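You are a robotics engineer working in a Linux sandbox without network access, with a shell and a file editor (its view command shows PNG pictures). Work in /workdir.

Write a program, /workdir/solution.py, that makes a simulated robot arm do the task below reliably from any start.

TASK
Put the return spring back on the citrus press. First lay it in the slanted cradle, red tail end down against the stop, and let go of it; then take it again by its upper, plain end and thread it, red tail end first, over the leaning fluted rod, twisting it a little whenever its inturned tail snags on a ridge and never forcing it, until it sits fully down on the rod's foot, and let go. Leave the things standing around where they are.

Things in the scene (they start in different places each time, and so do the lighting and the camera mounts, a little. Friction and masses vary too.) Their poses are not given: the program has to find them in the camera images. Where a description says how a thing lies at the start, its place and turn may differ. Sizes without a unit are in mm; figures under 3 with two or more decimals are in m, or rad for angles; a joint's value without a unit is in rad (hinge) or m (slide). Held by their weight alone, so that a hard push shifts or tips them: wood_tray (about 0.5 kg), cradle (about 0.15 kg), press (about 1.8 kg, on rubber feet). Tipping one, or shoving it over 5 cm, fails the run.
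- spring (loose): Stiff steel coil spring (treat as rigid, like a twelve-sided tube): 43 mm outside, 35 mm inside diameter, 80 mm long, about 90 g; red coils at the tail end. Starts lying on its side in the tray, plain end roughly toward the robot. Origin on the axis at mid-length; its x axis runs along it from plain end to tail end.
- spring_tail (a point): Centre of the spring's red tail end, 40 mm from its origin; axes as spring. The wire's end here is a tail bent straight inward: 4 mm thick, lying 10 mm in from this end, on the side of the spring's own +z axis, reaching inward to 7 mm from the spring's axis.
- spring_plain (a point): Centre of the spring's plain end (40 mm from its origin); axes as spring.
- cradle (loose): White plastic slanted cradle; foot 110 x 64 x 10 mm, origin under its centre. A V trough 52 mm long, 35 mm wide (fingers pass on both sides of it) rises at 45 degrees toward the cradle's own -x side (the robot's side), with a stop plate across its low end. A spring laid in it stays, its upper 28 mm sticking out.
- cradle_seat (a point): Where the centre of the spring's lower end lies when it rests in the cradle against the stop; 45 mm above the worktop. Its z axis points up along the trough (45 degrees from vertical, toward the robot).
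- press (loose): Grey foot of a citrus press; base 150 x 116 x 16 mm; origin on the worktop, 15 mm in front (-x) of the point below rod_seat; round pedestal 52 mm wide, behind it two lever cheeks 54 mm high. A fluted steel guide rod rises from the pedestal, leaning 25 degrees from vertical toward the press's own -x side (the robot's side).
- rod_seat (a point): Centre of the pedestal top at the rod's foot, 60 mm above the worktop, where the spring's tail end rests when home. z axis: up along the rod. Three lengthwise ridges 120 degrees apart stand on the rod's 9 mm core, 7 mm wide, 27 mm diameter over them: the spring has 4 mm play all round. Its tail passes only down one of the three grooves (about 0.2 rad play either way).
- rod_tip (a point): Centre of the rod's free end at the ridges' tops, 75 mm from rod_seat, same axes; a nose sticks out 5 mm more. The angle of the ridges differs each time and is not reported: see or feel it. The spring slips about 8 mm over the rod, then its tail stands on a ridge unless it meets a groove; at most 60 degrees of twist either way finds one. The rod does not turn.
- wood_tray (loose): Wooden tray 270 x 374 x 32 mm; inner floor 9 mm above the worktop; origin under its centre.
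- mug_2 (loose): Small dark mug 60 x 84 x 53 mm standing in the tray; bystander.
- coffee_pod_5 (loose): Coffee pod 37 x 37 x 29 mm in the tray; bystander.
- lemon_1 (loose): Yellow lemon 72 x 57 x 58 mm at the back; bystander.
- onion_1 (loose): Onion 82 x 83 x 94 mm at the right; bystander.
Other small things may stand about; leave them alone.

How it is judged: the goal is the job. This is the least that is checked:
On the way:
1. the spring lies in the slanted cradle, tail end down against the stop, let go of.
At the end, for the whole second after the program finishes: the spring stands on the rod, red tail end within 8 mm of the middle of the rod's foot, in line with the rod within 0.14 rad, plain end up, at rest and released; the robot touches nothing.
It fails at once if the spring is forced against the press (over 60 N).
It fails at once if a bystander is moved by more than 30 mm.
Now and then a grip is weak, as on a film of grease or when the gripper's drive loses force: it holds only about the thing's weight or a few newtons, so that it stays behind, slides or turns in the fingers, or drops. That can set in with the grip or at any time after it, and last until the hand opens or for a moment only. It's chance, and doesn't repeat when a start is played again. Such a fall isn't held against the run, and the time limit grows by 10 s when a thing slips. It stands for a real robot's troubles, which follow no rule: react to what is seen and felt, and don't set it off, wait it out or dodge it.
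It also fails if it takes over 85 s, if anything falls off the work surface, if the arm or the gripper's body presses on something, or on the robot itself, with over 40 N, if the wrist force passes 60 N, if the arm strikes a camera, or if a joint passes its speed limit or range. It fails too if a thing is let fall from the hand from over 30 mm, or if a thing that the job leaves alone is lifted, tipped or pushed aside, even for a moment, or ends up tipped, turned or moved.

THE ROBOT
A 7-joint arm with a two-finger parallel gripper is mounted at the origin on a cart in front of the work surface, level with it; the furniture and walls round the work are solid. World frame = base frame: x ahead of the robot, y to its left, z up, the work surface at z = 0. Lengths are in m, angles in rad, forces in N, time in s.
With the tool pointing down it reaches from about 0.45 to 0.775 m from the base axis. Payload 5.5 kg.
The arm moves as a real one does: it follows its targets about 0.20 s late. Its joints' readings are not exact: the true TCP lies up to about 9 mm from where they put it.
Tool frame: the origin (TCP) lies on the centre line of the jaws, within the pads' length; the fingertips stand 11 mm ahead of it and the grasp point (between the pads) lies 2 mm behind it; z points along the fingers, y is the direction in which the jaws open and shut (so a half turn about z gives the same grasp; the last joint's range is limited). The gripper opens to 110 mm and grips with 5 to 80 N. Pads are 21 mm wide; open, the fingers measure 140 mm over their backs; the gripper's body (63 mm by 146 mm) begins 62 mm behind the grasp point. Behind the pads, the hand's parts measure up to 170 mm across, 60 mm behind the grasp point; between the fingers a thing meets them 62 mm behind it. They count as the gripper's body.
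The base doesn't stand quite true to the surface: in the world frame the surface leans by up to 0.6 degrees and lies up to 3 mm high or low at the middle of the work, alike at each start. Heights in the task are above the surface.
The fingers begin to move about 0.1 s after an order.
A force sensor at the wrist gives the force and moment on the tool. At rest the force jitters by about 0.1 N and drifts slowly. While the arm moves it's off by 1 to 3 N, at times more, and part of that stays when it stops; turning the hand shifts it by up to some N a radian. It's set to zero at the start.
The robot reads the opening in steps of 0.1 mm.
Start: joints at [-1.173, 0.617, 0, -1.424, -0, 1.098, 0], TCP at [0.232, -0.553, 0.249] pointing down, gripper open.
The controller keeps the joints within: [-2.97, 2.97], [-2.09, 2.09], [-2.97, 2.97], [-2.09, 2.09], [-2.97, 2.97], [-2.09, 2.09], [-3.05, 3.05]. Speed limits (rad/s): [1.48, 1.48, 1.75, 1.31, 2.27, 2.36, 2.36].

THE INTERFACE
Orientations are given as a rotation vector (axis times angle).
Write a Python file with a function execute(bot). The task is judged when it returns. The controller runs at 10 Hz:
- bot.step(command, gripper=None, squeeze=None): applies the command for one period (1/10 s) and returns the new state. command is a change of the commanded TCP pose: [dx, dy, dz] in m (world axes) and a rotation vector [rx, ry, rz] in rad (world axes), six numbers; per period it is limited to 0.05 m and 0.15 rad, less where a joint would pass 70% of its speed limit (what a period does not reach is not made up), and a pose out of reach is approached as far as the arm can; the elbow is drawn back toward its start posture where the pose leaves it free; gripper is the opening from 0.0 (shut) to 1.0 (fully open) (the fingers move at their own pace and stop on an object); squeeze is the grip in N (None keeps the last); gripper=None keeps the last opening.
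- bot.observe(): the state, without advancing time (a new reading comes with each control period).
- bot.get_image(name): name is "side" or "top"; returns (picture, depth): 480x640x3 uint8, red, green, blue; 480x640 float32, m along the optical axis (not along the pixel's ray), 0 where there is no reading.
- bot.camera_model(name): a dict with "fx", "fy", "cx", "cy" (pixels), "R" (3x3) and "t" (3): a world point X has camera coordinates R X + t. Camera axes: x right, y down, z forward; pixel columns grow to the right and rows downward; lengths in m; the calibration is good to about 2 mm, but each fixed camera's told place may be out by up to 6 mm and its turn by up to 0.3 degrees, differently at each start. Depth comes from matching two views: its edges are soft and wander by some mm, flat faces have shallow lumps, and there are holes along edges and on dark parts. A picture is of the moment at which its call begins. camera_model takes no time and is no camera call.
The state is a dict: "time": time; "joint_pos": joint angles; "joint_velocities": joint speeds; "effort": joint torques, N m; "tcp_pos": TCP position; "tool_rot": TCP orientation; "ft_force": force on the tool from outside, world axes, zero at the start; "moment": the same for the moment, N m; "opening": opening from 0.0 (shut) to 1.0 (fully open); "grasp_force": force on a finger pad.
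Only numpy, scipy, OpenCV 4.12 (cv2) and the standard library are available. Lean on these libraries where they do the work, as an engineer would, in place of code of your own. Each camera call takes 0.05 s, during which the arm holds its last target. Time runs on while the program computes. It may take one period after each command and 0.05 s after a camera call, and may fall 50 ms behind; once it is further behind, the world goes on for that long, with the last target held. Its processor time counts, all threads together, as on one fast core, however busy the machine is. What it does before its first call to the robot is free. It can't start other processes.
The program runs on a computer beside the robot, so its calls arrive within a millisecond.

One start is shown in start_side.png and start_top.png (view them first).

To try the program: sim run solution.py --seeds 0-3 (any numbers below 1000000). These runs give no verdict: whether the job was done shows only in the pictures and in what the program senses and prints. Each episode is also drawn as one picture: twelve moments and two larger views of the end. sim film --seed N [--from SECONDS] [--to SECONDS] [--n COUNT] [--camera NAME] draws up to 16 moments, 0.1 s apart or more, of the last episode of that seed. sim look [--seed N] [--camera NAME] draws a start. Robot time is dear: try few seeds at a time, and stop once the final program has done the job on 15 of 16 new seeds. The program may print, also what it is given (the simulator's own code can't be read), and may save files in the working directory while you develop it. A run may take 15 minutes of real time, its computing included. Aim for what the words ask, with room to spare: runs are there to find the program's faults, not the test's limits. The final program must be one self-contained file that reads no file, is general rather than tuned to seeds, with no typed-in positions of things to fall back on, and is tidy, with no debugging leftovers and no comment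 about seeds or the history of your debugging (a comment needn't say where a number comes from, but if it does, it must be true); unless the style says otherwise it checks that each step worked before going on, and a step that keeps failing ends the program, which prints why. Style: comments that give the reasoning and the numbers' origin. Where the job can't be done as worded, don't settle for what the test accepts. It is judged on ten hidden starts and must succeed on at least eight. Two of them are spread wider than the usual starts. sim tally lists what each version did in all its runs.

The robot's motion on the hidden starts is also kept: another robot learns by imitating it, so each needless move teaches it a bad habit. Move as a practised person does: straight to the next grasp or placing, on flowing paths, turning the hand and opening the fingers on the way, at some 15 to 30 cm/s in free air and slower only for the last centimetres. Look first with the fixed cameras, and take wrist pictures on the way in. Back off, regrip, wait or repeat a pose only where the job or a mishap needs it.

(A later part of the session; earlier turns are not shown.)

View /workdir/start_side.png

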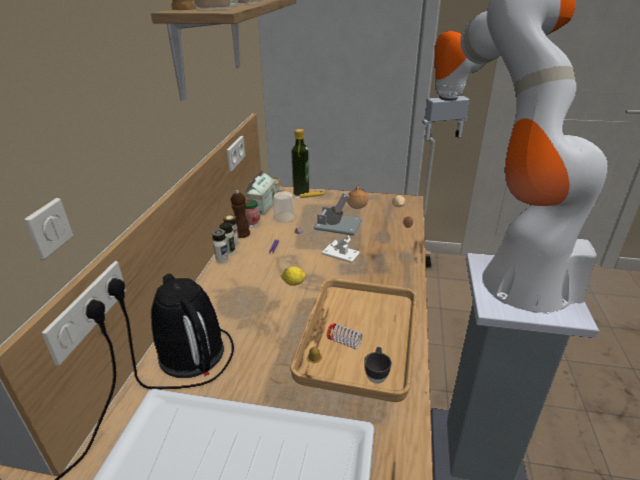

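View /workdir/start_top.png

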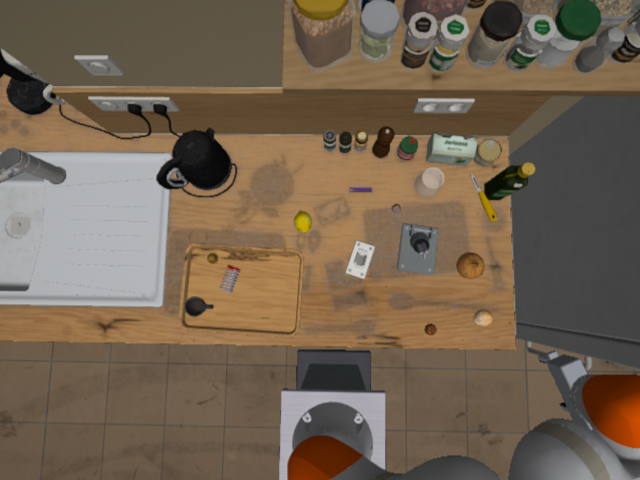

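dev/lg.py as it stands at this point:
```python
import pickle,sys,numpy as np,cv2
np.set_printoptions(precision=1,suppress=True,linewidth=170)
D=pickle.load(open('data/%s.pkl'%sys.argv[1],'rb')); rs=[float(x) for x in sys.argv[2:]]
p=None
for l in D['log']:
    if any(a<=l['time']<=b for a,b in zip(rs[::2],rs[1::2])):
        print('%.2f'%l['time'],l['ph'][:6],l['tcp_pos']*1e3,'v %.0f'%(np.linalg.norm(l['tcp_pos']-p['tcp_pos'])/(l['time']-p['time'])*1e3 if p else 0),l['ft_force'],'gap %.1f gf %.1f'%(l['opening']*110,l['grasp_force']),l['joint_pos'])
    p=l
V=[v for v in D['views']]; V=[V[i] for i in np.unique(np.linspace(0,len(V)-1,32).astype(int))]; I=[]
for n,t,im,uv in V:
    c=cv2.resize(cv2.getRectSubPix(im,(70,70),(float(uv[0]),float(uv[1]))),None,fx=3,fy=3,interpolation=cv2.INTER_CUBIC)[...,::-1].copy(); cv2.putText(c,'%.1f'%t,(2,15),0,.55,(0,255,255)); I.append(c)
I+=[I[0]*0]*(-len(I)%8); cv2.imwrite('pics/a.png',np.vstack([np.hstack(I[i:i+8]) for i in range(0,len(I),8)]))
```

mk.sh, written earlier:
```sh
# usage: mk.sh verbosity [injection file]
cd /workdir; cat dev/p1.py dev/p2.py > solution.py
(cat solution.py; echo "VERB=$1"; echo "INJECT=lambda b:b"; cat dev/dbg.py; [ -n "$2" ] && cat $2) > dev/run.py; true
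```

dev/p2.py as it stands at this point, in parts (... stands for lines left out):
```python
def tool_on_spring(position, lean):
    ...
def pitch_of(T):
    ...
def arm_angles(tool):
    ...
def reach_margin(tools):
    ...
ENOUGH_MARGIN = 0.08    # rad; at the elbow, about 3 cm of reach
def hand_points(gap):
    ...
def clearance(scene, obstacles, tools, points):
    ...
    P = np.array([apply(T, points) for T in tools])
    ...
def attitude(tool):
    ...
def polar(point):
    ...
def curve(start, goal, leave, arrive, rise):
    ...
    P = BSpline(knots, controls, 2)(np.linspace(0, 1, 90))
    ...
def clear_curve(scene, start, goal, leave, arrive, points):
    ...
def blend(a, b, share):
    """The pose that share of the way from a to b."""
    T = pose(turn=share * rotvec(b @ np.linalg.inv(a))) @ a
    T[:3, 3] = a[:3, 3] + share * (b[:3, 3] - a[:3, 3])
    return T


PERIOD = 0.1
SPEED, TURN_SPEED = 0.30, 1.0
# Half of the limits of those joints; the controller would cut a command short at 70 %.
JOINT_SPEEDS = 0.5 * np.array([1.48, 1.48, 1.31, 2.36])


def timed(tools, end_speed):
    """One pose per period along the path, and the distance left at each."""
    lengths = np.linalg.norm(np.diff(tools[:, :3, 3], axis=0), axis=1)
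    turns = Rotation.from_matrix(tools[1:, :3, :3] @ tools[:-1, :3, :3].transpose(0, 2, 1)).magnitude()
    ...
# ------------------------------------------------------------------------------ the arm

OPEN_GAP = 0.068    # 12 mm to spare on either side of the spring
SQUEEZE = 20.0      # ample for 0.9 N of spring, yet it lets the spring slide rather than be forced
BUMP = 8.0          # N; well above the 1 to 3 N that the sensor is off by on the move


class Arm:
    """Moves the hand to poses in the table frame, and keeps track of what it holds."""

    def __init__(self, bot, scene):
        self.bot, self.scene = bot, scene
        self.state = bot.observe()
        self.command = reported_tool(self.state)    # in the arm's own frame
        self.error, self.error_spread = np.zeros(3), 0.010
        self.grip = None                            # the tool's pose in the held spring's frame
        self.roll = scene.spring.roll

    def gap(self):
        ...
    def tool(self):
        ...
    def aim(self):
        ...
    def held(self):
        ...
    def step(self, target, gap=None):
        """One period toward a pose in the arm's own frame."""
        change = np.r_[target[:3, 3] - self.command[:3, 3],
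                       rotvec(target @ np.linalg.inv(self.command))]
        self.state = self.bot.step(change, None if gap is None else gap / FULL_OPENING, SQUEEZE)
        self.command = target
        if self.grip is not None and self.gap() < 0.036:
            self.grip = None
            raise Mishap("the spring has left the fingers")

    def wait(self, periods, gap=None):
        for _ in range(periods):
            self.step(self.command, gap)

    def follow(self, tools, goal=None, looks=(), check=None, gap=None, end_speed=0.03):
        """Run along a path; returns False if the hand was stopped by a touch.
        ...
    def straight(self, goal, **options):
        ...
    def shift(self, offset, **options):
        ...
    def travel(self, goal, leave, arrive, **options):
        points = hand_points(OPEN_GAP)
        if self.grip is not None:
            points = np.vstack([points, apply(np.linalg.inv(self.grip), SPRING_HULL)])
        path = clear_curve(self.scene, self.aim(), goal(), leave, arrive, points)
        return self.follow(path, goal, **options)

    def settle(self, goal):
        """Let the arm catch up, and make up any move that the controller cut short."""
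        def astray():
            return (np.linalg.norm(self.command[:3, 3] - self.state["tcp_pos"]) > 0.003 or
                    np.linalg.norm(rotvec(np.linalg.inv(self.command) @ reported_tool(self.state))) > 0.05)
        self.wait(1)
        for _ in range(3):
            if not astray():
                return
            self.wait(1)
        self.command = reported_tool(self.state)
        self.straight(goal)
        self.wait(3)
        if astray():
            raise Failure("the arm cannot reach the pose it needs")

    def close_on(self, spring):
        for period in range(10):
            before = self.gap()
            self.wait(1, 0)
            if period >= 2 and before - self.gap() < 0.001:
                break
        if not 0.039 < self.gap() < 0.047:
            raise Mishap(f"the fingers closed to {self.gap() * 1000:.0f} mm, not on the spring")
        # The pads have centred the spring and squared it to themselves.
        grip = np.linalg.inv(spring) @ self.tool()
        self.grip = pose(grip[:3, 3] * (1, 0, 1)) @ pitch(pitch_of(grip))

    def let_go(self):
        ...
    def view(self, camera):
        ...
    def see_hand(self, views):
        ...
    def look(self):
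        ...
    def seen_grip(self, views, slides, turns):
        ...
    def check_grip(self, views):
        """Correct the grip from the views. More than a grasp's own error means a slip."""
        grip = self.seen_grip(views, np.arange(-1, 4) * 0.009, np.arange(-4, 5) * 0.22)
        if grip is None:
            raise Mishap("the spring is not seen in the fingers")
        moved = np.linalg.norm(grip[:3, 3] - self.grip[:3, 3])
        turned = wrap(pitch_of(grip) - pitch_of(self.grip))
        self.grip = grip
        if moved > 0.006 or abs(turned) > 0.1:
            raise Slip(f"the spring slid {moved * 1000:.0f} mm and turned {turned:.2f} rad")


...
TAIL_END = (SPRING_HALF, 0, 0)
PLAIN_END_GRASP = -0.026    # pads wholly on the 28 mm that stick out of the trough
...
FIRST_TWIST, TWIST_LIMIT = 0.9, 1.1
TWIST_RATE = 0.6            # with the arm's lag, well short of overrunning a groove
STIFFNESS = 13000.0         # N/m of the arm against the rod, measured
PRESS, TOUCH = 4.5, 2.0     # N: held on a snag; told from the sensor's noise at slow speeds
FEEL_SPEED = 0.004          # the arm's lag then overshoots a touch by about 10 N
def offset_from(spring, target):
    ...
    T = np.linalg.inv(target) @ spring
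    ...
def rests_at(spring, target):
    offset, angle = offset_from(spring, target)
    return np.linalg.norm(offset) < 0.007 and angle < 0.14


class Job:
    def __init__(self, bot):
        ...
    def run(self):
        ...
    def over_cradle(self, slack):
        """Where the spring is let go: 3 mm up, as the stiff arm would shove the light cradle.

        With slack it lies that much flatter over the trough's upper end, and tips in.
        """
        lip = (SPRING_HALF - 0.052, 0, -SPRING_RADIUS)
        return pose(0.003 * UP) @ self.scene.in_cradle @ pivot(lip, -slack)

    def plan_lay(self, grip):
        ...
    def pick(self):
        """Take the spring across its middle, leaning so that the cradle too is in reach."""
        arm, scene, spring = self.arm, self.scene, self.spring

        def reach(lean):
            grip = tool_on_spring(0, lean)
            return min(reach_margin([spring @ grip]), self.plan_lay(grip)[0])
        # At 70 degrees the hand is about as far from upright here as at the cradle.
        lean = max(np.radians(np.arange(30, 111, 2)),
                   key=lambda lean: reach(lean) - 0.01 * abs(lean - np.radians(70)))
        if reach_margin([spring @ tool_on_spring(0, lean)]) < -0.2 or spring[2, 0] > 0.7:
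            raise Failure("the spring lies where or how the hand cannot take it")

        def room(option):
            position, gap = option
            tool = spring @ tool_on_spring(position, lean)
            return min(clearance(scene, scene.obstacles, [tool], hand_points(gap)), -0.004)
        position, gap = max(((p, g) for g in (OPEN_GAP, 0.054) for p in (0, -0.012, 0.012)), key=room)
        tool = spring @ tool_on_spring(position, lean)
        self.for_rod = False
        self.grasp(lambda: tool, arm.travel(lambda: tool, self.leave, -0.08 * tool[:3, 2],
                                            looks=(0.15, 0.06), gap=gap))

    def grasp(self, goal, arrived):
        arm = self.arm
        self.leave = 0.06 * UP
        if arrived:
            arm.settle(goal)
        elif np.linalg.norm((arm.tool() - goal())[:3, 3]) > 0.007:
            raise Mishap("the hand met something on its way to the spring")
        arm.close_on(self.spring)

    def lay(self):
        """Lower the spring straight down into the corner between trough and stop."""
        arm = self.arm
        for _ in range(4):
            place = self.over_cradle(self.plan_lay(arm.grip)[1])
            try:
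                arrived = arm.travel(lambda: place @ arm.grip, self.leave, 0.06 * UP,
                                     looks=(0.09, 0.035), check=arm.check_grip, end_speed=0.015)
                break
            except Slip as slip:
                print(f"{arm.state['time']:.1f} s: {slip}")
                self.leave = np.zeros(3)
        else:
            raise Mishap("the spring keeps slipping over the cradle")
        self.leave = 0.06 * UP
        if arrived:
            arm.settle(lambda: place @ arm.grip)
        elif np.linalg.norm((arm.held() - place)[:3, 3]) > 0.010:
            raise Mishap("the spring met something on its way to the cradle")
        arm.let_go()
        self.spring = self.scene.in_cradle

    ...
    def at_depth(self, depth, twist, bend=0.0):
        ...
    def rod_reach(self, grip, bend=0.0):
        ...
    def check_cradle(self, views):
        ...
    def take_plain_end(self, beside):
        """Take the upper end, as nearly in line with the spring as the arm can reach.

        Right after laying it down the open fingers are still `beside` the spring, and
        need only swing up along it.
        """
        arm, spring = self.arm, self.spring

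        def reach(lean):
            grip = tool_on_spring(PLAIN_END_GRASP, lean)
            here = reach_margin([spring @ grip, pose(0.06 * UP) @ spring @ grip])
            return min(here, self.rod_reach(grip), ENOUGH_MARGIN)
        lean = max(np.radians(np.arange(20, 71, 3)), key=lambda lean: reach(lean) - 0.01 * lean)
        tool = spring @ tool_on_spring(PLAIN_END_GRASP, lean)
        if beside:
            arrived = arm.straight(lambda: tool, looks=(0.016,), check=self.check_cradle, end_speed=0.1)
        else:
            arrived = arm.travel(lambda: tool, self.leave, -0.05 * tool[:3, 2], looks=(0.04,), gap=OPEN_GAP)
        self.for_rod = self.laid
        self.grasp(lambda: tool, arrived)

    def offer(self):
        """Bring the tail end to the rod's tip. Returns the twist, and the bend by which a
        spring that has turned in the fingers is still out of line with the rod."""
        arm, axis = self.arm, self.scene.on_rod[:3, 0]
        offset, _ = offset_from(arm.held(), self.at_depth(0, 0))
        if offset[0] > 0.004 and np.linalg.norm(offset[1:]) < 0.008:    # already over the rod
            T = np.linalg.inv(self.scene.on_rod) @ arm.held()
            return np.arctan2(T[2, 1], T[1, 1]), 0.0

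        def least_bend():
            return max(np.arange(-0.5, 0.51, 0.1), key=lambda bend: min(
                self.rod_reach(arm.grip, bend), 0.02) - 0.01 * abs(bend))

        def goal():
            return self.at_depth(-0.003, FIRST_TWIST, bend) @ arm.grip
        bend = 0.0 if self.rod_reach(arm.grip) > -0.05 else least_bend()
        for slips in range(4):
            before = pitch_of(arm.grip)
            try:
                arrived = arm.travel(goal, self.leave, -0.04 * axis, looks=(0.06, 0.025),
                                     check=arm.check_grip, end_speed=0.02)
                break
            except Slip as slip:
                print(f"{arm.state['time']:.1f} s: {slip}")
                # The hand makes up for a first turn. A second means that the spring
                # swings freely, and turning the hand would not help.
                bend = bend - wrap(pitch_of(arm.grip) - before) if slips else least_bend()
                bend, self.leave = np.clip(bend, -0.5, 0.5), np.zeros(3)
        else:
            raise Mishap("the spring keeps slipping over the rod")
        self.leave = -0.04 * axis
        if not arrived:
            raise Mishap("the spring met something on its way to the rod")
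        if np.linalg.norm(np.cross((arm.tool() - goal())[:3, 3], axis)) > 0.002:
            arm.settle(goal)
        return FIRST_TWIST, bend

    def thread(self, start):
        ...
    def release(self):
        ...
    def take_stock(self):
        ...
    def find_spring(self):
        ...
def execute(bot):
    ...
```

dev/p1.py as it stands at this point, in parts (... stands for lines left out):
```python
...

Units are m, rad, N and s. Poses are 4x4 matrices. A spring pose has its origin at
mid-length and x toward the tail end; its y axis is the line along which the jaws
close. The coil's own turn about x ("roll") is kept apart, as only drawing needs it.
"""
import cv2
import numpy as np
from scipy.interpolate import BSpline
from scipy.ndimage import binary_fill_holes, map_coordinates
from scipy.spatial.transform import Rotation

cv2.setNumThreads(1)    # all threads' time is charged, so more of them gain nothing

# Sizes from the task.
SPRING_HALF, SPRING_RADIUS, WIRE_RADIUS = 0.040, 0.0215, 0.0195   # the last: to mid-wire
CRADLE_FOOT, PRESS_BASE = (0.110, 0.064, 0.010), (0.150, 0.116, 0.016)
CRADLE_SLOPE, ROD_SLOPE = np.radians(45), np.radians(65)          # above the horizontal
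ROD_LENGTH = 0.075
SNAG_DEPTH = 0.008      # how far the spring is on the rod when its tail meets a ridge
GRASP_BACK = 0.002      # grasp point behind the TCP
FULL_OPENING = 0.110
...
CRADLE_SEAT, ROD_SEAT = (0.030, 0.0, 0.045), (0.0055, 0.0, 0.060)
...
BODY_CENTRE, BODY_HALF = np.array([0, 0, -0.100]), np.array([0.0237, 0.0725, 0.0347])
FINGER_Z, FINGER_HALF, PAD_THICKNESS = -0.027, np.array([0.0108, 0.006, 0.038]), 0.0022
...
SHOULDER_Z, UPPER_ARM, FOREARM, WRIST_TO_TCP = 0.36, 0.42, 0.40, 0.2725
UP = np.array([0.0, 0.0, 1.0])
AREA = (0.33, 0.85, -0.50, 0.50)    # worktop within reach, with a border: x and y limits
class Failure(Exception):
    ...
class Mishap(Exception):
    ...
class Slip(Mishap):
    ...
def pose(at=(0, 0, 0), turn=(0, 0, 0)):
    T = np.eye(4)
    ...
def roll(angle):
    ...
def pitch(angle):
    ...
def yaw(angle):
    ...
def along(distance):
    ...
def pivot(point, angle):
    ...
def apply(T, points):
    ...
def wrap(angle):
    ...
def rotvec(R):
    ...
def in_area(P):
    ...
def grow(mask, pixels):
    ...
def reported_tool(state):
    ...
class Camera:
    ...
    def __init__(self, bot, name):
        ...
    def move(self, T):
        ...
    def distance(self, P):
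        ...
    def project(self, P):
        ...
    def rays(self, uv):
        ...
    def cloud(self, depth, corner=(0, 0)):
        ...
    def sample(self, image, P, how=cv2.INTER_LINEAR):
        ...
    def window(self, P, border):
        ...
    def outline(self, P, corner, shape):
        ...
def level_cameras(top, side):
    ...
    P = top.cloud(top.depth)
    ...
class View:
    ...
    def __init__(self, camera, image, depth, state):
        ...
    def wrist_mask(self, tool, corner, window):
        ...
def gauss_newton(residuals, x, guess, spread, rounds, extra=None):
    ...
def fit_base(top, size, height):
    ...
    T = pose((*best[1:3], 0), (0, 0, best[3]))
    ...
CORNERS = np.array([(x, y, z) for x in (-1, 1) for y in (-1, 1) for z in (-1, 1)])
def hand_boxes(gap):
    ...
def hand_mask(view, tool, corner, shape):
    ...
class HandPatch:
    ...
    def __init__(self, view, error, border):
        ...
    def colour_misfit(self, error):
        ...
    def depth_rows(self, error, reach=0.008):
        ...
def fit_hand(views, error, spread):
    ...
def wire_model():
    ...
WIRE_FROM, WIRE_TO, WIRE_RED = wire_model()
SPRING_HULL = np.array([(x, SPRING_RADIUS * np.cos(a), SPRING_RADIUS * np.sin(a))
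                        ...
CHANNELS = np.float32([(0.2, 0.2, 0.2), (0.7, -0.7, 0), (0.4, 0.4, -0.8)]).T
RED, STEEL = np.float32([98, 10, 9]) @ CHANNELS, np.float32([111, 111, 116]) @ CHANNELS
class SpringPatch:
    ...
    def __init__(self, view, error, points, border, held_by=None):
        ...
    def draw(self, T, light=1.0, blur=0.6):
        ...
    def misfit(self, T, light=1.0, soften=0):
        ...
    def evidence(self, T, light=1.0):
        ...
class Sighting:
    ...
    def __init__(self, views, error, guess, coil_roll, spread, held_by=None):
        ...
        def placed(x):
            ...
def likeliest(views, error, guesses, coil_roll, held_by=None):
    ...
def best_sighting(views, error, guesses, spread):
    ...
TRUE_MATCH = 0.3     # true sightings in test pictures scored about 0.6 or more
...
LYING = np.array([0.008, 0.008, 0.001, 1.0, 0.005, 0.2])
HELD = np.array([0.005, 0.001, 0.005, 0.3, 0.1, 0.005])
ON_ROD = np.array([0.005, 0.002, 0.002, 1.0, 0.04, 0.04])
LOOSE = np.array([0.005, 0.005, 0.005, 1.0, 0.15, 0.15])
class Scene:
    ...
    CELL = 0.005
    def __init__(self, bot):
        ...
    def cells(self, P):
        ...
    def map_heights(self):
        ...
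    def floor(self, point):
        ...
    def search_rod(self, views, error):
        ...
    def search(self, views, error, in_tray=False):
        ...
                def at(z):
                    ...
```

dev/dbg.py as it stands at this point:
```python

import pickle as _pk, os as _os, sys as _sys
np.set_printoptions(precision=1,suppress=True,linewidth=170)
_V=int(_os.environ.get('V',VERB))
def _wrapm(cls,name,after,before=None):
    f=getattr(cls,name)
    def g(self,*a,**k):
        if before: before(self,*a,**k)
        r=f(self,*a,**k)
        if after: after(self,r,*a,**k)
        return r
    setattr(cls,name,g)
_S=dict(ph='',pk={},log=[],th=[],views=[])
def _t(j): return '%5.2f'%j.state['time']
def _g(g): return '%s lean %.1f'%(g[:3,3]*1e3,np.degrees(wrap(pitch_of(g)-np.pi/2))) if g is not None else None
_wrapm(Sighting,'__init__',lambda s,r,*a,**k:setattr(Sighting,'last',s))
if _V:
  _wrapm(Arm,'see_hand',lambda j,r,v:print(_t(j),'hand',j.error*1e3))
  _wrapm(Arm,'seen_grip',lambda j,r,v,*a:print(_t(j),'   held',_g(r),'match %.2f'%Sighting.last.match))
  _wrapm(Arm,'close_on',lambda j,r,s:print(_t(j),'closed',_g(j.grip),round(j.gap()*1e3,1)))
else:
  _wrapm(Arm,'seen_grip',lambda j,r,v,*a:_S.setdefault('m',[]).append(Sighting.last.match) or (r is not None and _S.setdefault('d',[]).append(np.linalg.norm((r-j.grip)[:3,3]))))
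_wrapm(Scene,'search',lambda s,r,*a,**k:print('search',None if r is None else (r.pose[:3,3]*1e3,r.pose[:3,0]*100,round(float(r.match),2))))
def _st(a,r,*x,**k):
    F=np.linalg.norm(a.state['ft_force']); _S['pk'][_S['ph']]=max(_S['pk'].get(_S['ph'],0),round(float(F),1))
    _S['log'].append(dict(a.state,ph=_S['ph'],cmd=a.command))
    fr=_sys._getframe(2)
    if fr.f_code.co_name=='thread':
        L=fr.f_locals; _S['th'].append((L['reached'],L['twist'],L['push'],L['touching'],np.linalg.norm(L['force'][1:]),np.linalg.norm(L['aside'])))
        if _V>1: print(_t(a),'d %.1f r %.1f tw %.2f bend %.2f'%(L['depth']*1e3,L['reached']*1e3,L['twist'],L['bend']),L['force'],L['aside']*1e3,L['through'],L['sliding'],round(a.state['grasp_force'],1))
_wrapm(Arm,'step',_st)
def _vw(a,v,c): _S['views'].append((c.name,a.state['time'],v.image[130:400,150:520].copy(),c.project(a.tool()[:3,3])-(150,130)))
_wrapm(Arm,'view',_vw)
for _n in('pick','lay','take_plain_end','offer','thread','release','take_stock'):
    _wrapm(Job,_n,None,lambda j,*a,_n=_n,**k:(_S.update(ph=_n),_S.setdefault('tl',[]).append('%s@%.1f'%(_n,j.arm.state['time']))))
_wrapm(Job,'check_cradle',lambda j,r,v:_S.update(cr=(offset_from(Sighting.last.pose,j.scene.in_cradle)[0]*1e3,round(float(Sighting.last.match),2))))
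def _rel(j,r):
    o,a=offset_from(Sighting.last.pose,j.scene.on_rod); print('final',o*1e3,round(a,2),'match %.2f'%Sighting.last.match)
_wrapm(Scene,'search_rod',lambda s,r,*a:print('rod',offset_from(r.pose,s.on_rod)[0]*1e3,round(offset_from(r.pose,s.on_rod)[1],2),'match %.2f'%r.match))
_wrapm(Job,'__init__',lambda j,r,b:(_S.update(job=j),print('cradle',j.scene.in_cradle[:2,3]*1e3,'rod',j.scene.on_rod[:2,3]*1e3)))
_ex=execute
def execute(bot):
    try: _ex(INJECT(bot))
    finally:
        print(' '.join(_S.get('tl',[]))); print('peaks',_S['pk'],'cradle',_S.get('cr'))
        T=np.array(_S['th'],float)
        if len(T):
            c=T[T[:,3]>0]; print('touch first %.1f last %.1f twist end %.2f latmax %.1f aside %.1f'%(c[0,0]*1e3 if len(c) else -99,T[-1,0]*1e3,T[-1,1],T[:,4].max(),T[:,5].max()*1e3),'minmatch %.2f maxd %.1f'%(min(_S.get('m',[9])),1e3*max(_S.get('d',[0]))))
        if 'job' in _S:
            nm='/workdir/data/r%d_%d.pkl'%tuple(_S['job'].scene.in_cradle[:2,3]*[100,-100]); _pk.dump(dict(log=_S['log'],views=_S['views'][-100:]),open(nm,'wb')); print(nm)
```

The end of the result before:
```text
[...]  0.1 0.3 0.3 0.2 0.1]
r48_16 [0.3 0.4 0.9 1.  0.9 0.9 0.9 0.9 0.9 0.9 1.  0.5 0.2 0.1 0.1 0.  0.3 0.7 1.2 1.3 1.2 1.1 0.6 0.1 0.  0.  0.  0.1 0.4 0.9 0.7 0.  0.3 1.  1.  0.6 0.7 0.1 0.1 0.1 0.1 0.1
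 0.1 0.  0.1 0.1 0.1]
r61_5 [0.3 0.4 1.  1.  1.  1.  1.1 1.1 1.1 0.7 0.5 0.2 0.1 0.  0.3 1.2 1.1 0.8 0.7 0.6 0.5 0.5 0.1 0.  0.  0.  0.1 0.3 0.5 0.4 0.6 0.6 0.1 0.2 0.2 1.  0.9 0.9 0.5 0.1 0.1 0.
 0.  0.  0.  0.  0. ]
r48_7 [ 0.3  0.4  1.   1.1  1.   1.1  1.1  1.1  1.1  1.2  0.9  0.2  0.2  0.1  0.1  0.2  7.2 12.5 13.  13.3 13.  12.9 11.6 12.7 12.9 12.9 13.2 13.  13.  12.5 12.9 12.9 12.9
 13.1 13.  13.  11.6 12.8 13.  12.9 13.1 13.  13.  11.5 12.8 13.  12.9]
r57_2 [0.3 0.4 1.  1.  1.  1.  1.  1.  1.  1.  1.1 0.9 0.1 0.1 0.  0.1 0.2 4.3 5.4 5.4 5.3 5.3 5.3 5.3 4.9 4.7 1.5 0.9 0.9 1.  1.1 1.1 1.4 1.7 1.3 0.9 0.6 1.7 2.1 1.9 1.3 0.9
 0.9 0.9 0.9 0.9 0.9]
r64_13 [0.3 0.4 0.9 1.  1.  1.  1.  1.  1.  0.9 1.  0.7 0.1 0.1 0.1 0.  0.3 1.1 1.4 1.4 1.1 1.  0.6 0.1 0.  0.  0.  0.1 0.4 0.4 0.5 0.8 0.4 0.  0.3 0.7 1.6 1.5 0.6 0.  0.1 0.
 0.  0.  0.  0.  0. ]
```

```bash
cd /workdir; python3 - <<'E'
s=open('dev/p2.py').read()
def rep(a,b):
    global s
    assert a in s,a
    s=s.replace(a,b)
rep('''SPEED, TURN_SPEED = 0.30, 1.0
# Half of the limits of those joints; the controller would cut a command short at 70 %.
JOINT_SPEEDS = 0.5 * np.array([1.48, 1.48, 1.31, 2.36])''','''SPEED, TURN_SPEED = 0.29, 1.0
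# For the joints of arm_angles. The controller cuts a command short at 70 % of a limit;
# the base gets the most room, as it also turns for the elbow's sideways swing.
JOINT_SPEEDS = np.array([0.37, 0.5, 0.5, 0.5]) * (1.48, 1.48, 1.31, 2.36)''')
rep('''

class Arm:''','''# The arm's lag, fitted to its motion: 0.084 s of delay, then a 0.106 s time constant.
# It shows the mean of the commands given at these ages.
LAG_AGES = 0.084 - 0.106 * np.log(np.arange(0.5, 20) / 20)


class Arm:''')
rep('''        self.error, self.error_spread = np.zeros(3), 0.010
''','''        self.times, self.commands = [self.state["time"]], [self.command]
        self.error, self.error_spread = np.zeros(3), 0.010
''')
rep('''        self.command = target
        if self.grip''','''        self.times = self.times[-20:] + [self.state["time"] - PERIOD + 1e-4, self.state["time"]]
        self.commands = self.commands[-20:] + [self.command, target]
        self.command = target
        self.keep_in_step()
        if self.grip''')
rep('''    def wait(self''','''    def keep_in_step(self):
        """Commands are changes, and the controller drops what it cannot do in a period.

        So if the arm is not where its lag would put it, the books are corrected, and the
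        next step makes up the loss. The lag is known less well the faster the arm moves.
        """
        commands = np.array(self.commands)
        due = make_interp_spline(self.times, commands, k=1)(
            np.maximum(self.times[-1] - LAG_AGES, self.times[0])).mean(0)
        actual = reported_tool(self.state)
        shift, turn = (actual - due)[:3, 3], rotvec(actual @ np.linalg.inv(due))
        pace = np.linalg.norm(self.state["joint_velocities"])
        if (np.linalg.norm(shift) > 0.0008 + 0.003 * pace
                or np.linalg.norm(turn) > 0.004 + 0.02 * pace):
            commands[:, :3, :3] = pose(turn=turn)[:3, :3] @ commands[:, :3, :3]
            commands[:, :3, 3] += shift
            self.commands, self.command = list(commands), commands[-1]

    def wait(self''')
a=s.index('    def settle');b=s.index('    def close_on')
s=s[:a]+'''    def settle(self, goal):
        """Let the lagging arm arrive."""
        for _ in range(10):
            self.step(pose(-self.error) @ goal)
            miss = np.linalg.inv(goal) @ self.tool()
            if np.linalg.norm(miss[:3, 3]) < 0.003 and np.linalg.norm(rotvec(miss)) < 0.06:
                return
        raise Failure("the arm cannot reach the pose it needs")

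'''+s[b:]
rep("self.grasp(lambda: tool, ","self.grasp(tool, ")
rep('''arm.travel(lambda: tool, self.leave, -0.08 * tool[:3, 2],
                                            looks''','''arm.travel(lambda: tool, self.leave, -0.08 * tool[:3, 2],
                                    looks''')
rep("(arm.tool() - goal())[:3, 3]) > 0.007","(arm.tool() - goal)[:3, 3]) > 0.007")
rep("arm.settle(lambda: place @ arm.grip)","arm.settle(place @ arm.grip)")
rep('''axis)) > 0.002:
            arm.settle(goal)''','''axis)) > 0.002:
            arm.settle(goal())''')
open('dev/p2.py','w').write(s)
s=open('dev/p1.py').read()
rep("import BSpline","import BSpline, make_interp_spline")
open('dev/p1.py','w').write(s)
s=open('dev/dbg.py').read()
s=s.replace("_ex=execute","""_wrapm(Arm,'keep_in_step',lambda a,r:(a.command is not _S['c0']) and print(_t(a),'RESYNC',(a.command-_S['c0'])[:3,3]*1e3,'%.3f'%np.linalg.norm(rotvec(a.command@np.linalg.inv(_S['c0'])))),lambda a:_S.update(c0=a.command))
_ex=execute""")
open('dev/dbg.py','w').write(s)
E
sh dev/mk.sh 0; sim run dev/run.py --seeds 6-8 | grep -v drawn;  sim run dev/run.py --seeds 11-14 | grep -v drawn
```

```text
seed 6: ran (20.35 s, 0.4 s of it while the program computed)
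  peaks (forces smoothed over 0.04 s; joint_speed as a share of its limit): {'wrist_N': 8.81, 'joint_speed': 0.61}
  printed:
    search (array([445.9, 198.3,  30.4]), array([ 97.2, -23.6,   0. ]), 1.07)
    cradle [480.6 -70.9] rod [ 583.  -213.1]
    10.23 RESYNC [-0.1  0.6 -0.8] 0.001
    rod [-1.4 -0.4 -2.9] 0.0 match 0.78
    The spring is on the rod's foot.
    pick@0.6 lay@5.4 take_plain_end@8.4 offer@10.2 thread@12.5 release@18.0
    peaks {'pick': 4.4, 'lay': 4.1, 'take_plain_end': 4.5, 'offer': 4.0, 'thread': 10.0, 'release': 3.3} cradle (array([ 0.4,  0. , -0.4]), 0.88)
    touch first 74.9 last 74.9 twist end 0.90 latmax 1.2 aside 0.0 minmatch 0.78 maxd 3.2
    /workdir/data/r48_7.pkl
seed 7: ran (20.96 s, 0.51 s of it while the program computed)
  peaks (forces smoothed over 0.04 s; joint_speed as a share of its limit): {'wrist_N': 10.68, 'joint_speed': 0.57}
  printed:
    search (array([448. , 324.5,  30.6]), array([ 83. , -55.8,   0. ]), 0.97)
    cradle [ 489.3 -152.9] rod [514. -12.]
    rod [-0.6  1.  -1.1] 0.06 match 0.79
    The spring is on the rod's foot.
    pick@0.7 lay@6.1 take_plain_end@10.0 offer@11.5 thread@13.7 release@18.6
    peaks {'pick': 4.6, 'lay': 3.5, 'take_plain_end': 3.3, 'offer': 3.8, 'thread': 11.7, 'release': 2.4} cradle (array([ 0.5,  0. , -0.5]), 0.91)
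    touch first 73.4 last 73.4 twist end 0.90 latmax 1.9 aside 0.0 minmatch 0.72 maxd 4.7
    /workdir/data/r48_15.pkl
seed 8: ran (20.78 s, 0.38 s of it while the program computed)
  peaks (forces smoothed over 0.04 s; joint_speed as a share of its limit): {'wrist_N': 17.66, 'joint_speed': 0.57}
  printed:
    search (array([471.2, 275.7,  30.4]), array([99.9,  4.9,  0.1]), 1.19)
    cradle [527.7 -68.6] rod [ 601.9 -364.6]
    rod [-0.7  1.3 -2.1] 0.03 match 0.92
    The spring is on the rod's foot.
    pick@0.6 lay@5.6 take_plain_end@8.8 offer@10.8 thread@13.5 release@18.4
    peaks {'pick': 4.9, 'lay': 18.9, 'take_plain_end': 2.5, 'offer': 4.0, 'thread': 8.7, 'release': 2.9} cradle (array([-1.6,  0. , -0.5]), 0.74)
    touch first 6.6 last 72.9 twist end 0.47 latmax 2.2 aside 0.0 minmatch 0.50 maxd 3.3
    /workdir/data/r52_6.pkl
3 run
seed 11: ran (20.99 s, 0.39 s of it while the program computed)
  peaks (forces smoothed over 0.04 s; joint_speed as a share of its limit): {'wrist_N': 5.68, 'joint_speed': 0.59}
  printed:
    search (array([537. , 262.3,  30.2]), array([99.9, -3.2,  0.2]), 1.06)
    cradle [ 502.8 -151.2] rod [ 551.9 -300.7]
    rod [-0.6 -1.2 -1.4] 0.01 match 0.88
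    The spring is on the rod's foot.
    pick@0.6 lay@5.6 take_plain_end@9.0 offer@10.7 thread@13.0 release@18.6
    peaks {'pick': 3.3, 'lay': 4.2, 'take_plain_end': 5.1, 'offer': 2.8, 'thread': 6.3, 'release': 2.0} cradle (array([-0.5, -0. ,  0.6]), 0.76)
    touch first 75.5 last 75.5 twist end 0.90 latmax 0.7 aside 0.0 minmatch 0.55 maxd 4.3
    /workdir/data/r50_15.pkl
seed 12: ran (20.82 s, 0.33 s of it while the program computed)
  peaks (forces smoothed over 0.04 s; joint_speed as a share of its limit): {'wrist_N': 9.87, 'joint_speed': 0.5}
  printed:
    search (array([605.3, 216.5,  30.4]), array([65. , 76. , -0.1]), 1.1)
    cradle [453.5 -83. ] rod [ 602.9 -177. ]
    rod [-0.8  1.8 -0.5] 0.03 match 0.92
    The spring is on the rod's foot.
    pick@0.6 lay@5.4 take_plain_end@8.6 offer@10.1 thread@12.8 release@18.5
    peaks {'pick': 3.5, 'lay': 4.0, 'take_plain_end': 2.3, 'offer': 2.9, 'thread': 10.6, 'release': 2.7} cradle (array([ 0.2, -0. ,  1. ]), 0.78)
    touch first 7.4 last 73.3 twist end 0.22 latmax 1.7 aside 0.0 minmatch 0.73 maxd 1.0
    /workdir/data/r45_8.pkl
seed 13: ran (21.25 s, 0.4 s of it while the program computed)
  peaks (forces smoothed over 0.04 s; joint_speed as a share of its limit): {'wrist_N': 7.93, 'joint_speed': 0.54}
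  printed:
    search (array([526.3, 295.1,  30.3]), array([ 99.1, -13.3,   0.1]), 1.12)
    cradle [ 485.7 -305.3] rod [637.5 -64.3]
    rod [-2.3  0.9 -4.5] 0.04 match 0.87
    The spring is on the rod's foot.
    pick@0.6 lay@5.7 take_plain_end@9.9 offer@11.9 thread@14.3 release@18.9
    peaks {'pick': 3.9, 'lay': 3.8, 'take_plain_end': 6.2, 'offer': 3.6, 'thread': 8.6, 'release': 1.8} cradle (array([-0.5, -0. ,  1.2]), 0.67)
    touch first 72.7 last 72.7 twist end 0.90 latmax 1.5 aside 0.0 minmatch 0.54 maxd 3.7
    /workdir/data/r48_30.pkl
seed 14: ran (22.59 s, 0.39 s of it while the program computed)
  peaks (forces smoothed over 0.04 s; joint_speed as a share of its limit): {'wrist_N': 13.61, 'joint_speed': 0.5}
  printed:
    search (array([515.3, 322.3,  30.2]), array([75.2, 65.9, -0.1]), 1.1)
    cradle [ 664.8 -171.2] rod [462.8  51.1]
    rod [-0.8  1.9 -1.9] 0.02 match 0.93
    The spring is on the rod's foot.
    pick@0.7 lay@5.8 take_plain_end@9.9 offer@12.0 thread@14.7 release@20.3
    peaks {'pick': 3.8, 'lay': 4.6, 'take_plain_end': 4.9, 'offer': 3.4, 'thread': 14.2, 'release': 3.6} cradle (array([-0.3, -0. ,  1. ]), 0.7)
    touch first 7.0 last 73.0 twist end 0.10 latmax 2.5 aside 0.0 minmatch 0.82 maxd 1.4
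    /workdir/data/r66_17.pkl
4 run
```

```bash
cd /workdir; python3 dev/lg.py r52_6 7.6 10.9; sh dev/mk.sh 1; cat > dev/inj_save.py <<'E'
_raw=[]
_wrapm(Arm,'see_hand',lambda a,r,v:_raw.append([(x.camera.name,x.image,x.depth,x.tool,x.gap) for x in v]+[a.error,a.grip]))
def _dump(j,r):
    _pk.dump(dict(raw=_raw,cams=[dict(c.__dict__) for c in j.scene.cameras],in_cradle=j.scene.in_cradle),open('/workdir/data/raw%d.pkl'%(j.scene.in_cradle[0,3]*100),'wb'))
_wrapm(Job,'release',_dump)
E
sh dev/mk.sh 1 dev/inj_save.py;  sim run dev/run.py --seeds 8 | grep -v drawn | head -24
```

View /workdir/pics/a.png

```text
7.64 lay [525.7 -69.8 102.1] v 106 [ 0.8  0.6 -1.3] gap 42.7 gf 20.0 [-0.1  1.   0.1 -1.3 -0.2  1.4 -0.2]
7.79 lay [524.6 -71.4  90.7] v 77 [ 1.9  1.  -0.5] gap 42.7 gf 20.0 [-0.1  1.   0.1 -1.3 -0.2  1.4 -0.2]
7.89 lay [524.2 -71.9  84.4] v 63 [ 1.5  0.4 -1.5] gap 42.7 gf 20.0 [-0.1  1.   0.1 -1.3 -0.2  1.4 -0.2]
7.99 lay [523.8 -72.2  78.6] v 58 [ 1.7  0.4 -0.8] gap 42.7 gf 20.0 [-0.1  1.   0.1 -1.3 -0.2  1.4 -0.2]
8.09 lay [523.5 -72.4  74. ] v 46 [ 1.2  0.9 -1.3] gap 42.7 gf 20.0 [-0.1  1.   0.1 -1.3 -0.2  1.4 -0.2]
8.19 lay [523.4 -72.5  70.6] v 35 [ 0.6 -0.5 -1. ] gap 42.7 gf 20.0 [-0.1  1.   0.  -1.3 -0.2  1.4 -0.2]
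8.29 lay [523.2 -72.6  68.1] v 25 [ 1.5  0.1 -1. ] gap 42.7 gf 20.0 [-0.1  1.   0.  -1.3 -0.2  1.4 -0.2]
8.39 lay [523.2 -72.6  66.5] v 17 [ 1.5  0.6 -0.8] gap 42.7 gf 20.0 [-0.1  1.   0.  -1.3 -0.2  1.4 -0.2]
8.49 lay [523.1 -72.7  65.4] v 11 [ 1.6  1.1 -0.7] gap 42.7 gf 20.0 [-0.1  1.1  0.  -1.3 -0.2  1.4 -0.2]
8.59 lay [523.1 -72.6  65.1] v 3 [ 1.5  2.8 14.4] gap 42.7 gf 20.0 [-0.1  1.1  0.  -1.3 -0.2  1.4 -0.2]
8.69 lay [523.1 -72.6  65.1] v 0 [ 1.2  3.4 18.6] gap 42.7 gf 20.0 [-0.1  1.1  0.  -1.3 -0.2  1.4 -0.2]
8.79 lay [523.  -72.7  64.5] v 6 [ 1.2  0.5 -0.2] gap 62.3 gf 0.0 [-0.1  1.1  0.  -1.3 -0.2  1.4 -0.2]
8.89 take_p [523.  -72.8  64.4] v 1 [ 1.7  0.5 -0.3] gap 67.3 gf 0.0 [-0.1  1.1  0.  -1.3 -0.2  1.4 -0.2]
8.99 take_p [522.9 -72.8  64.5] v 2 [ 2.2  0.5 -0.3] gap 67.9 gf 0.0 [-0.1  1.   0.  -1.3 -0.2  1.3 -0.2]
9.09 take_p [522.6 -72.9  64.8] v 5 [1.7 0.3 0.3] gap 68.0 gf 0.0 [-0.1  1.   0.  -1.3 -0.2  1.3 -0.2]
9.19 take_p [522.  -73.   65.5] v 9 [ 1.5  1.  -1.1] gap 68.0 gf 0.0 [-0.1  1.   0.  -1.3 -0.2  1.3 -0.2]
9.29 take_p [521.2 -73.3  66.5] v 13 [2.  0.5 0.1] gap 68.0 gf 0.0 [-0.1  1.   0.  -1.4 -0.1  1.2 -0.2]
9.39 take_p [520.1 -73.6  67.7] v 16 [ 2.4  0.1 -0. ] gap 68.0 gf 0.0 [-0.1  0.9  0.  -1.4 -0.1  1.1 -0.2]
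9.54 take_p [518.5 -74.   69.8] v 18 [0.7 1.  0.2] gap 68.0 gf 0.0 [-0.1  0.9  0.  -1.5 -0.1  1.  -0.3]
9.69 take_p [517.1 -74.3  71.5] v 15 [1.5 0.2 0.1] gap 68.0 gf 0.0 [-0.1  0.8  0.  -1.6 -0.1  0.9 -0.3]
9.79 take_p [516.2 -74.5  72.5] v 14 [2.4 0.4 0.7] gap 68.0 gf 0.0 [-0.1  0.8  0.  -1.6 -0.1  0.8 -0.3]
9.89 take_p [515.  -74.8  73.8] v 18 [ 2.  -0.6 -0. ] gap 68.0 gf 0.0 [-0.2  0.8  0.  -1.7 -0.1  0.7 -0.3]
9.99 take_p [513.6 -75.1  75.3] v 20 [ 1.6 -0.  -0.2] gap 68.0 gf 0.0 [-0.2  0.7  0.1 -1.8 -0.1  0.6 -0.3]
10.09 take_p [512.1 -75.4  76.8] v 21 [1.1 0.8 0.4] gap 68.0 gf 0.0 [-0.2  0.7  0.1 -1.8 -0.1  0.5 -0.4]
10.19 take_p [510.7 -75.7  78.4] v 22 [ 0.4  0.3 -0.3] gap 68.0 gf 0.0 [-0.3  0.7  0.1 -1.9 -0.   0.4 -0.4]
10.29 take_p [509.5 -76.1  80. ] v 20 [0.6 1.3 1.7] gap 68.0 gf 0.0 [-0.3  0.7  0.2 -1.9 -0.   0.4 -0.4]
10.39 take_p [508.5 -76.5  81.2] v 16 [0.7 1.3 0.2] gap 68.0 gf 0.0 [-0.3  0.7  0.2 -2.  -0.   0.3 -0.5]
10.49 take_p [508.  -76.8  82. ] v 10 [ 0.2  0.3 -0.4] gap 68.0 gf 0.0 [-0.4  0.7  0.2 -2.   0.   0.3 -0.5]
10.59 take_p [507.9 -77.   82.4] v 5 [1.1 0.3 0.1] gap 68.0 gf 0.0 [-0.4  0.7  0.2 -2.   0.   0.3 -0.5]
10.69 take_p [507.8 -77.   82.6] v 2 [0.4 1.2 0.7] gap 42.8 gf 17.0 [-0.4  0.7  0.2 -2.   0.   0.3 -0.5]
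10.79 take_p [507.8 -77.   82.6] v 1 [ 1.3  0.3 -0.5] gap 42.8 gf 19.9 [-0.4  0.7  0.2 -2.   0.   0.3 -0.5]
10.89 offer [507.7 -77.   82.9] v 3 [ 1.   0.4 -1.7] gap 42.8 gf 19.9 [-0.4  0.7  0.2 -2.   0.   0.3 -0.5]
seed 8: ran (20.7 s, 0.45 s of it while the program computed)
  peaks (forces smoothed over 0.04 s; joint_speed as a share of its limit): {'wrist_N': 12.61, 'joint_speed': 0.57}
  printed:
    search (array([471.2, 275.7,  30.4]), array([99.9,  4.9,  0.1]), 1.19)
    cradle [527.7 -68.6] rod [ 601.9 -364.6]
     4.08 hand [0.4 3.5 6.5]
     4.48 hand [-0.4  3.4  6.3]
     5.63 closed [ 0.5  0.  -1.8] lean 76.0 42.7
     7.28 hand [1.7 2.7 6.1]
     7.28    held [ 0.8  0.  -5.2] lean 75.6 match 0.64
     7.68 hand [1.9 3.4 7.2]
     7.68    held [ 1.2  0.  -5.2] lean 75.7 match 0.68
     9.58 hand [2.6 3.7 6.8]
    10.83 closed [-24.2   0.   -1. ] lean 29.0 42.8
    12.68 hand [3.7 2.6 9.4]
    12.68    held [-22.6  -0.4  -0. ] lean 30.6 match 0.52
    12.98 hand [3.9 1.4 9.7]
    12.98    held [-22.7  -0.3   1.1] lean 31.3 match 0.52
    15.93    held [-22.6  -0.3  -1.5] lean 28.1 match 0.70
    16.08    held [-22.2  -0.3  -1.5] lean 28.0 match 0.71
    16.23    held [-22.8  -0.3  -1.2] lean 28.7 match 0.63
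    16.38    held [-22.8  -0.3  -1. ] lean 28.8 match 0.61
    16.53    held [-22.6  -0.3  -0.8] lean 29.3 match 0.69
    16.68    held [-22.4  -0.3  -2.1] lean 27.6 match 0.70
```

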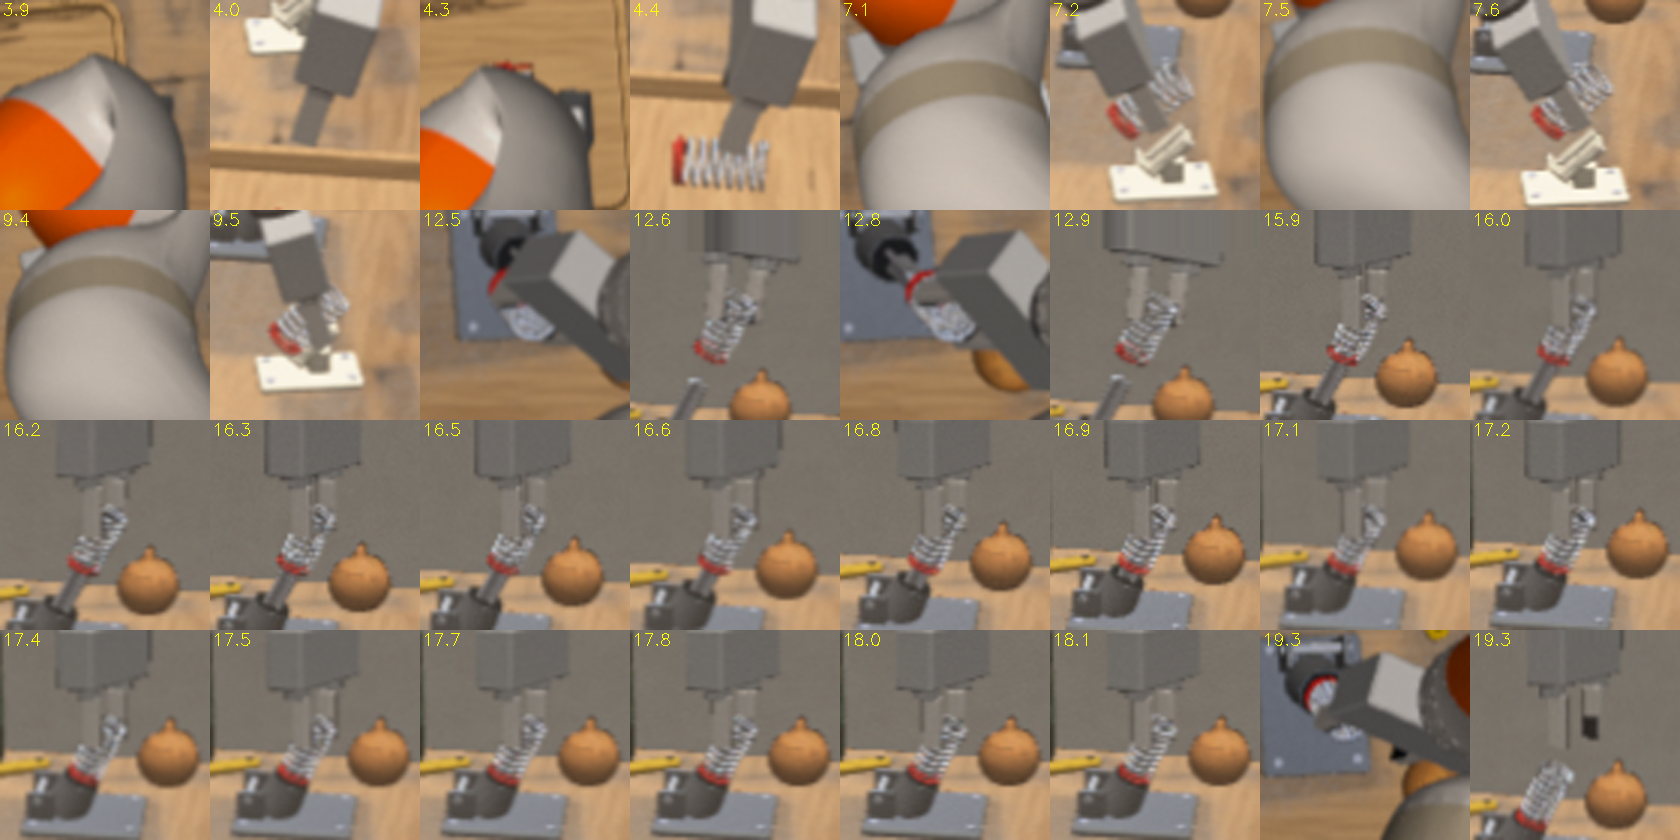

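```bash
cd /workdir; python3 - <<'E'
s=open('dev/p2.py').read()
def rep(a,b):
    global s
    assert a in s,a
    s=s.replace(a,b)
rep('''Where the spring is let go: 3 mm up, as the stiff arm would shove the light cradle.

        With slack it lies that much flatter over the trough's upper end, and tips in.''','''Where the spring is let go: 6 mm up, as the stiff arm would shove the light cradle.

        The cameras' error and the spring's corners use up to 4 mm of that. With slack it
        lies that much flatter over the trough's upper end, and tips in.''')
rep("pose(0.003 * UP) @ self.scene.in_cradle","pose(0.006 * UP) @ self.scene.in_cradle")
rep("moved > 0.006 or abs(turned) > 0.1:","moved > 0.008 or abs(turned) > 0.12:")
rep("return np.linalg.norm(offset) < 0.007 and angle < 0.14","return abs(offset[0]) < 0.005 and np.linalg.norm(offset[1:]) < 0.007 and angle < 0.14")
open('dev/p2.py','w').write(s)
E
cat > dev/inj.py <<'E'
class _B:
    def __init__(s,b): s.b=b; s.n={}; s.left=0; s.done=False; s.weak=False
    def __getattr__(s,k): return getattr(s.b,k)
    def step(s,c,g=None,q=None):
        j=_S['job']; key=int(j.scene.in_cradle[0,3]*1e3+.5); mode,ph,n,val=next(v for k,v in MODES.items() if abs(k-key)<=2)
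        s.n[_S['ph']]=s.n.get(_S['ph'],0)+1
        if g is not None and g>0: s.weak=False
        if not s.done and _S['ph']==ph and s.n[ph]==n:
            s.done=True; print(_t(j.arm),'INJECT',mode,val,j.arm.state['tcp_pos']*1e3)
            if mode=='drop': s.left=5
            if mode=='weak': s.weak=True; s.g=j.arm.gap()-val
        if s.left: s.left-=1; g=(0.0445/.11 if s.left else 0)
        if s.weak: g=s.g/.11 if j.arm.state['grasp_force']>0.02 or s.n[ph]<n+3 else 0
        return s.b.step(c,g,q)
INJECT=_B
def _pre(j):
    key=int(j.scene.in_cradle[0,3]*1e3+.5); mode,ph,n,val=next(v for k,v in MODES.items() if abs(k-key)<=2)
    if mode=='turn' and not _S.get('turned'): _S['turned']=1; _S['val']=val
_tos=tool_on_spring
_co=Arm.close_on
def _close(a,spring):
    key=int(a.scene.in_cradle[0,3]*1e3+.5); mode,ph,n,val=next(v for k,v in MODES.items() if abs(k-key)<=2)
    if mode=='turn' and _S['ph']==ph and not _S.get('turned'):
        _S['turned']=1; T=a.aim(); G=T@pitch(val); a.straight(lambda:G); a.wait(3); _co(a,spring); a.grip=a.grip@pitch(-val); print('INJECT turn',val)
    else: _co(a,spring)
Arm.close_on=_close
E
cat dev/inj.py > dev/i.py; echo "MODES={503:('drop','lay',4,0),454:('drop','lay',13,0),486:('drop','offer',9,0),665:('turn','take_plain_end',0,.45)}" >> dev/i.py; sh dev/mk.sh 0 dev/i.py;  sim run dev/run.py --seeds 11-14 | grep -v drawn
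```

```text
seed 11: ran (28.67 s, 1.52 s of it while the program computed)
  peaks (forces smoothed over 0.04 s; joint_speed as a share of its limit): {'wrist_N': 10.95, 'joint_speed': 0.59}
  printed:
    search (array([537. , 262.3,  30.2]), array([99.9, -3.2,  0.2]), 1.06)
    cradle [ 502.8 -151.2] rod [ 551.9 -300.7]
     5.92 INJECT drop 0 [544.6 256.6  34.3]
    6.5 s: the spring has left the fingers
    rod [7.8 3.  4.6] 0.08 match -1.01
    search (array([530.8, 176.8,  30.9]), array([99.9,  3.2,  0.4]), 0.79)
    rod [ 1.2 -0.2 -2.5] 0.02 match 0.69
    The spring is on the rod's foot.
    pick@0.6 lay@5.6 take_stock@6.5 pick@7.3 lay@10.7 take_plain_end@13.8 offer@15.8 thread@18.1 release@26.4
    peaks {'pick': 4.0, 'lay': 3.8, 'take_stock': 2.4, 'take_plain_end': 2.5, 'offer': 2.9, 'thread': 10.8, 'release': 2.1} cradle (array([-0.1, -0.1,  0.9]), 0.43)
    touch first 10.7 last 75.4 twist end -0.44 latmax 3.0 aside 0.1 minmatch 0.21 maxd 3.4
    /workdir/data/r50_15.pkl
seed 12: ran (28.34 s, 1.44 s of it while the program computed)
  peaks (forces smoothed over 0.04 s; joint_speed as a share of its limit): {'wrist_N': 57.56, 'joint_speed': 0.51}
  printed:
    search (array([605.3, 216.5,  30.4]), array([65. , 76. , -0.1]), 1.1)
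    cradle [453.5 -83. ] rod [ 602.9 -177. ]
     6.62 INJECT drop 0 [545.4  34.3 105.8]
    7.2 s: the spring is not seen in the fingers
    7.3 s: the spring has left the fingers
    rod [7.1 1.4 1.5] 0.04 match -0.99
    search (array([481.5, -31.1,  21.7]), array([99.8, -6.3,  0.1]), 0.76)
    10.99 RESYNC [ 0.4 -0.1  0.8] 0.001
    15.69 RESYNC [-0.4  0.1 -0.8] 0.001
    rod [-1.4  1.8  0. ] 0.04 match 0.93
    The spring is on the rod's foot.
    pick@0.6 lay@5.4 take_stock@7.2 take_stock@7.3 pick@7.7 lay@11.2 take_plain_end@13.9 offer@15.7 thread@18.4 release@26.0
    peaks {'pick': 57.7, 'lay': 31.9, 'take_stock': 2.3, 'take_plain_end': 1.5, 'offer': 2.5, 'thread': 8.1, 'release': 2.3} cradle (array([2.5, 0.1, 0.4]), 1.21)
    touch first 8.9 last 73.0 twist end -0.74 latmax 4.1 aside 0.3 minmatch -0.85 maxd 3.8
    /workdir/data/r45_8.pkl
seed 13: ran (20.0 s, 1.95 s of it while the program computed)
  peaks (forces smoothed over 0.04 s; joint_speed as a share of its limit): {'wrist_N': 3.87, 'joint_speed': 0.54}
  printed:
    search (array([526.3, 295.1,  30.3]), array([ 99.1, -13.3,   0.1]), 1.12)
    cradle [ 485.7 -305.3] rod [637.5 -64.3]
    8.4 s: the spring slid 2 mm and turned 0.16 rad
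    13.13 INJECT drop 0 [ 500.2 -239.2  164.5]
    13.8 s: the spring has left the fingers
    rod [ 4.5  0.8 -4.5] 0.04 match -0.68
    search None
    rod [ 5.4 -0.2 -2.9] 0.04 match -0.60
    search (array([ 652.1, -195.7,   22.7]), array([-59.1, -80.7,   0.1]), 1.02)
    Stopped: no clear way for the hand
    pick@0.6 lay@5.7 take_plain_end@10.2 offer@12.3 take_stock@13.8 pick@17.6
    peaks {'pick': 4.6, 'lay': 3.6, 'take_plain_end': 7.2, 'offer': 3.8, 'take_stock': 3.7} cradle (array([-0.5, -0. ,  1.6]), 0.73)
    /workdir/data/r48_30.pkl
seed 14: ran (25.87 s, 0.57 s of it while the program computed)
  peaks (forces smoothed over 0.04 s; joint_speed as a share of its limit): {'wrist_N': 7.1, 'joint_speed': 0.5}
  printed:
    search (array([515.3, 322.3,  30.2]), array([75.2, 65.9, -0.1]), 1.1)
    cradle [ 664.8 -171.2] rod [462.8  51.1]
    INJECT turn 0.45
    16.0 s: the spring slid 1 mm and turned 0.43 rad
    rod [ 0.8  0.6 -2.3] 0.02 match 0.93
    The spring is on the rod's foot.
    pick@0.7 lay@5.8 take_plain_end@9.9 offer@13.6 thread@17.7 release@23.5
    peaks {'pick': 3.8, 'lay': 4.7, 'take_plain_end': 4.1, 'offer': 3.0, 'thread': 7.3, 'release': 1.8} cradle (array([-0.2, -0. ,  1.3]), 0.72)
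    touch first 7.3 last 73.4 twist end 0.22 latmax 2.6 aside 0.0 minmatch 0.80 maxd 1.4
    /workdir/data/r66_17.pkl
4 run
```

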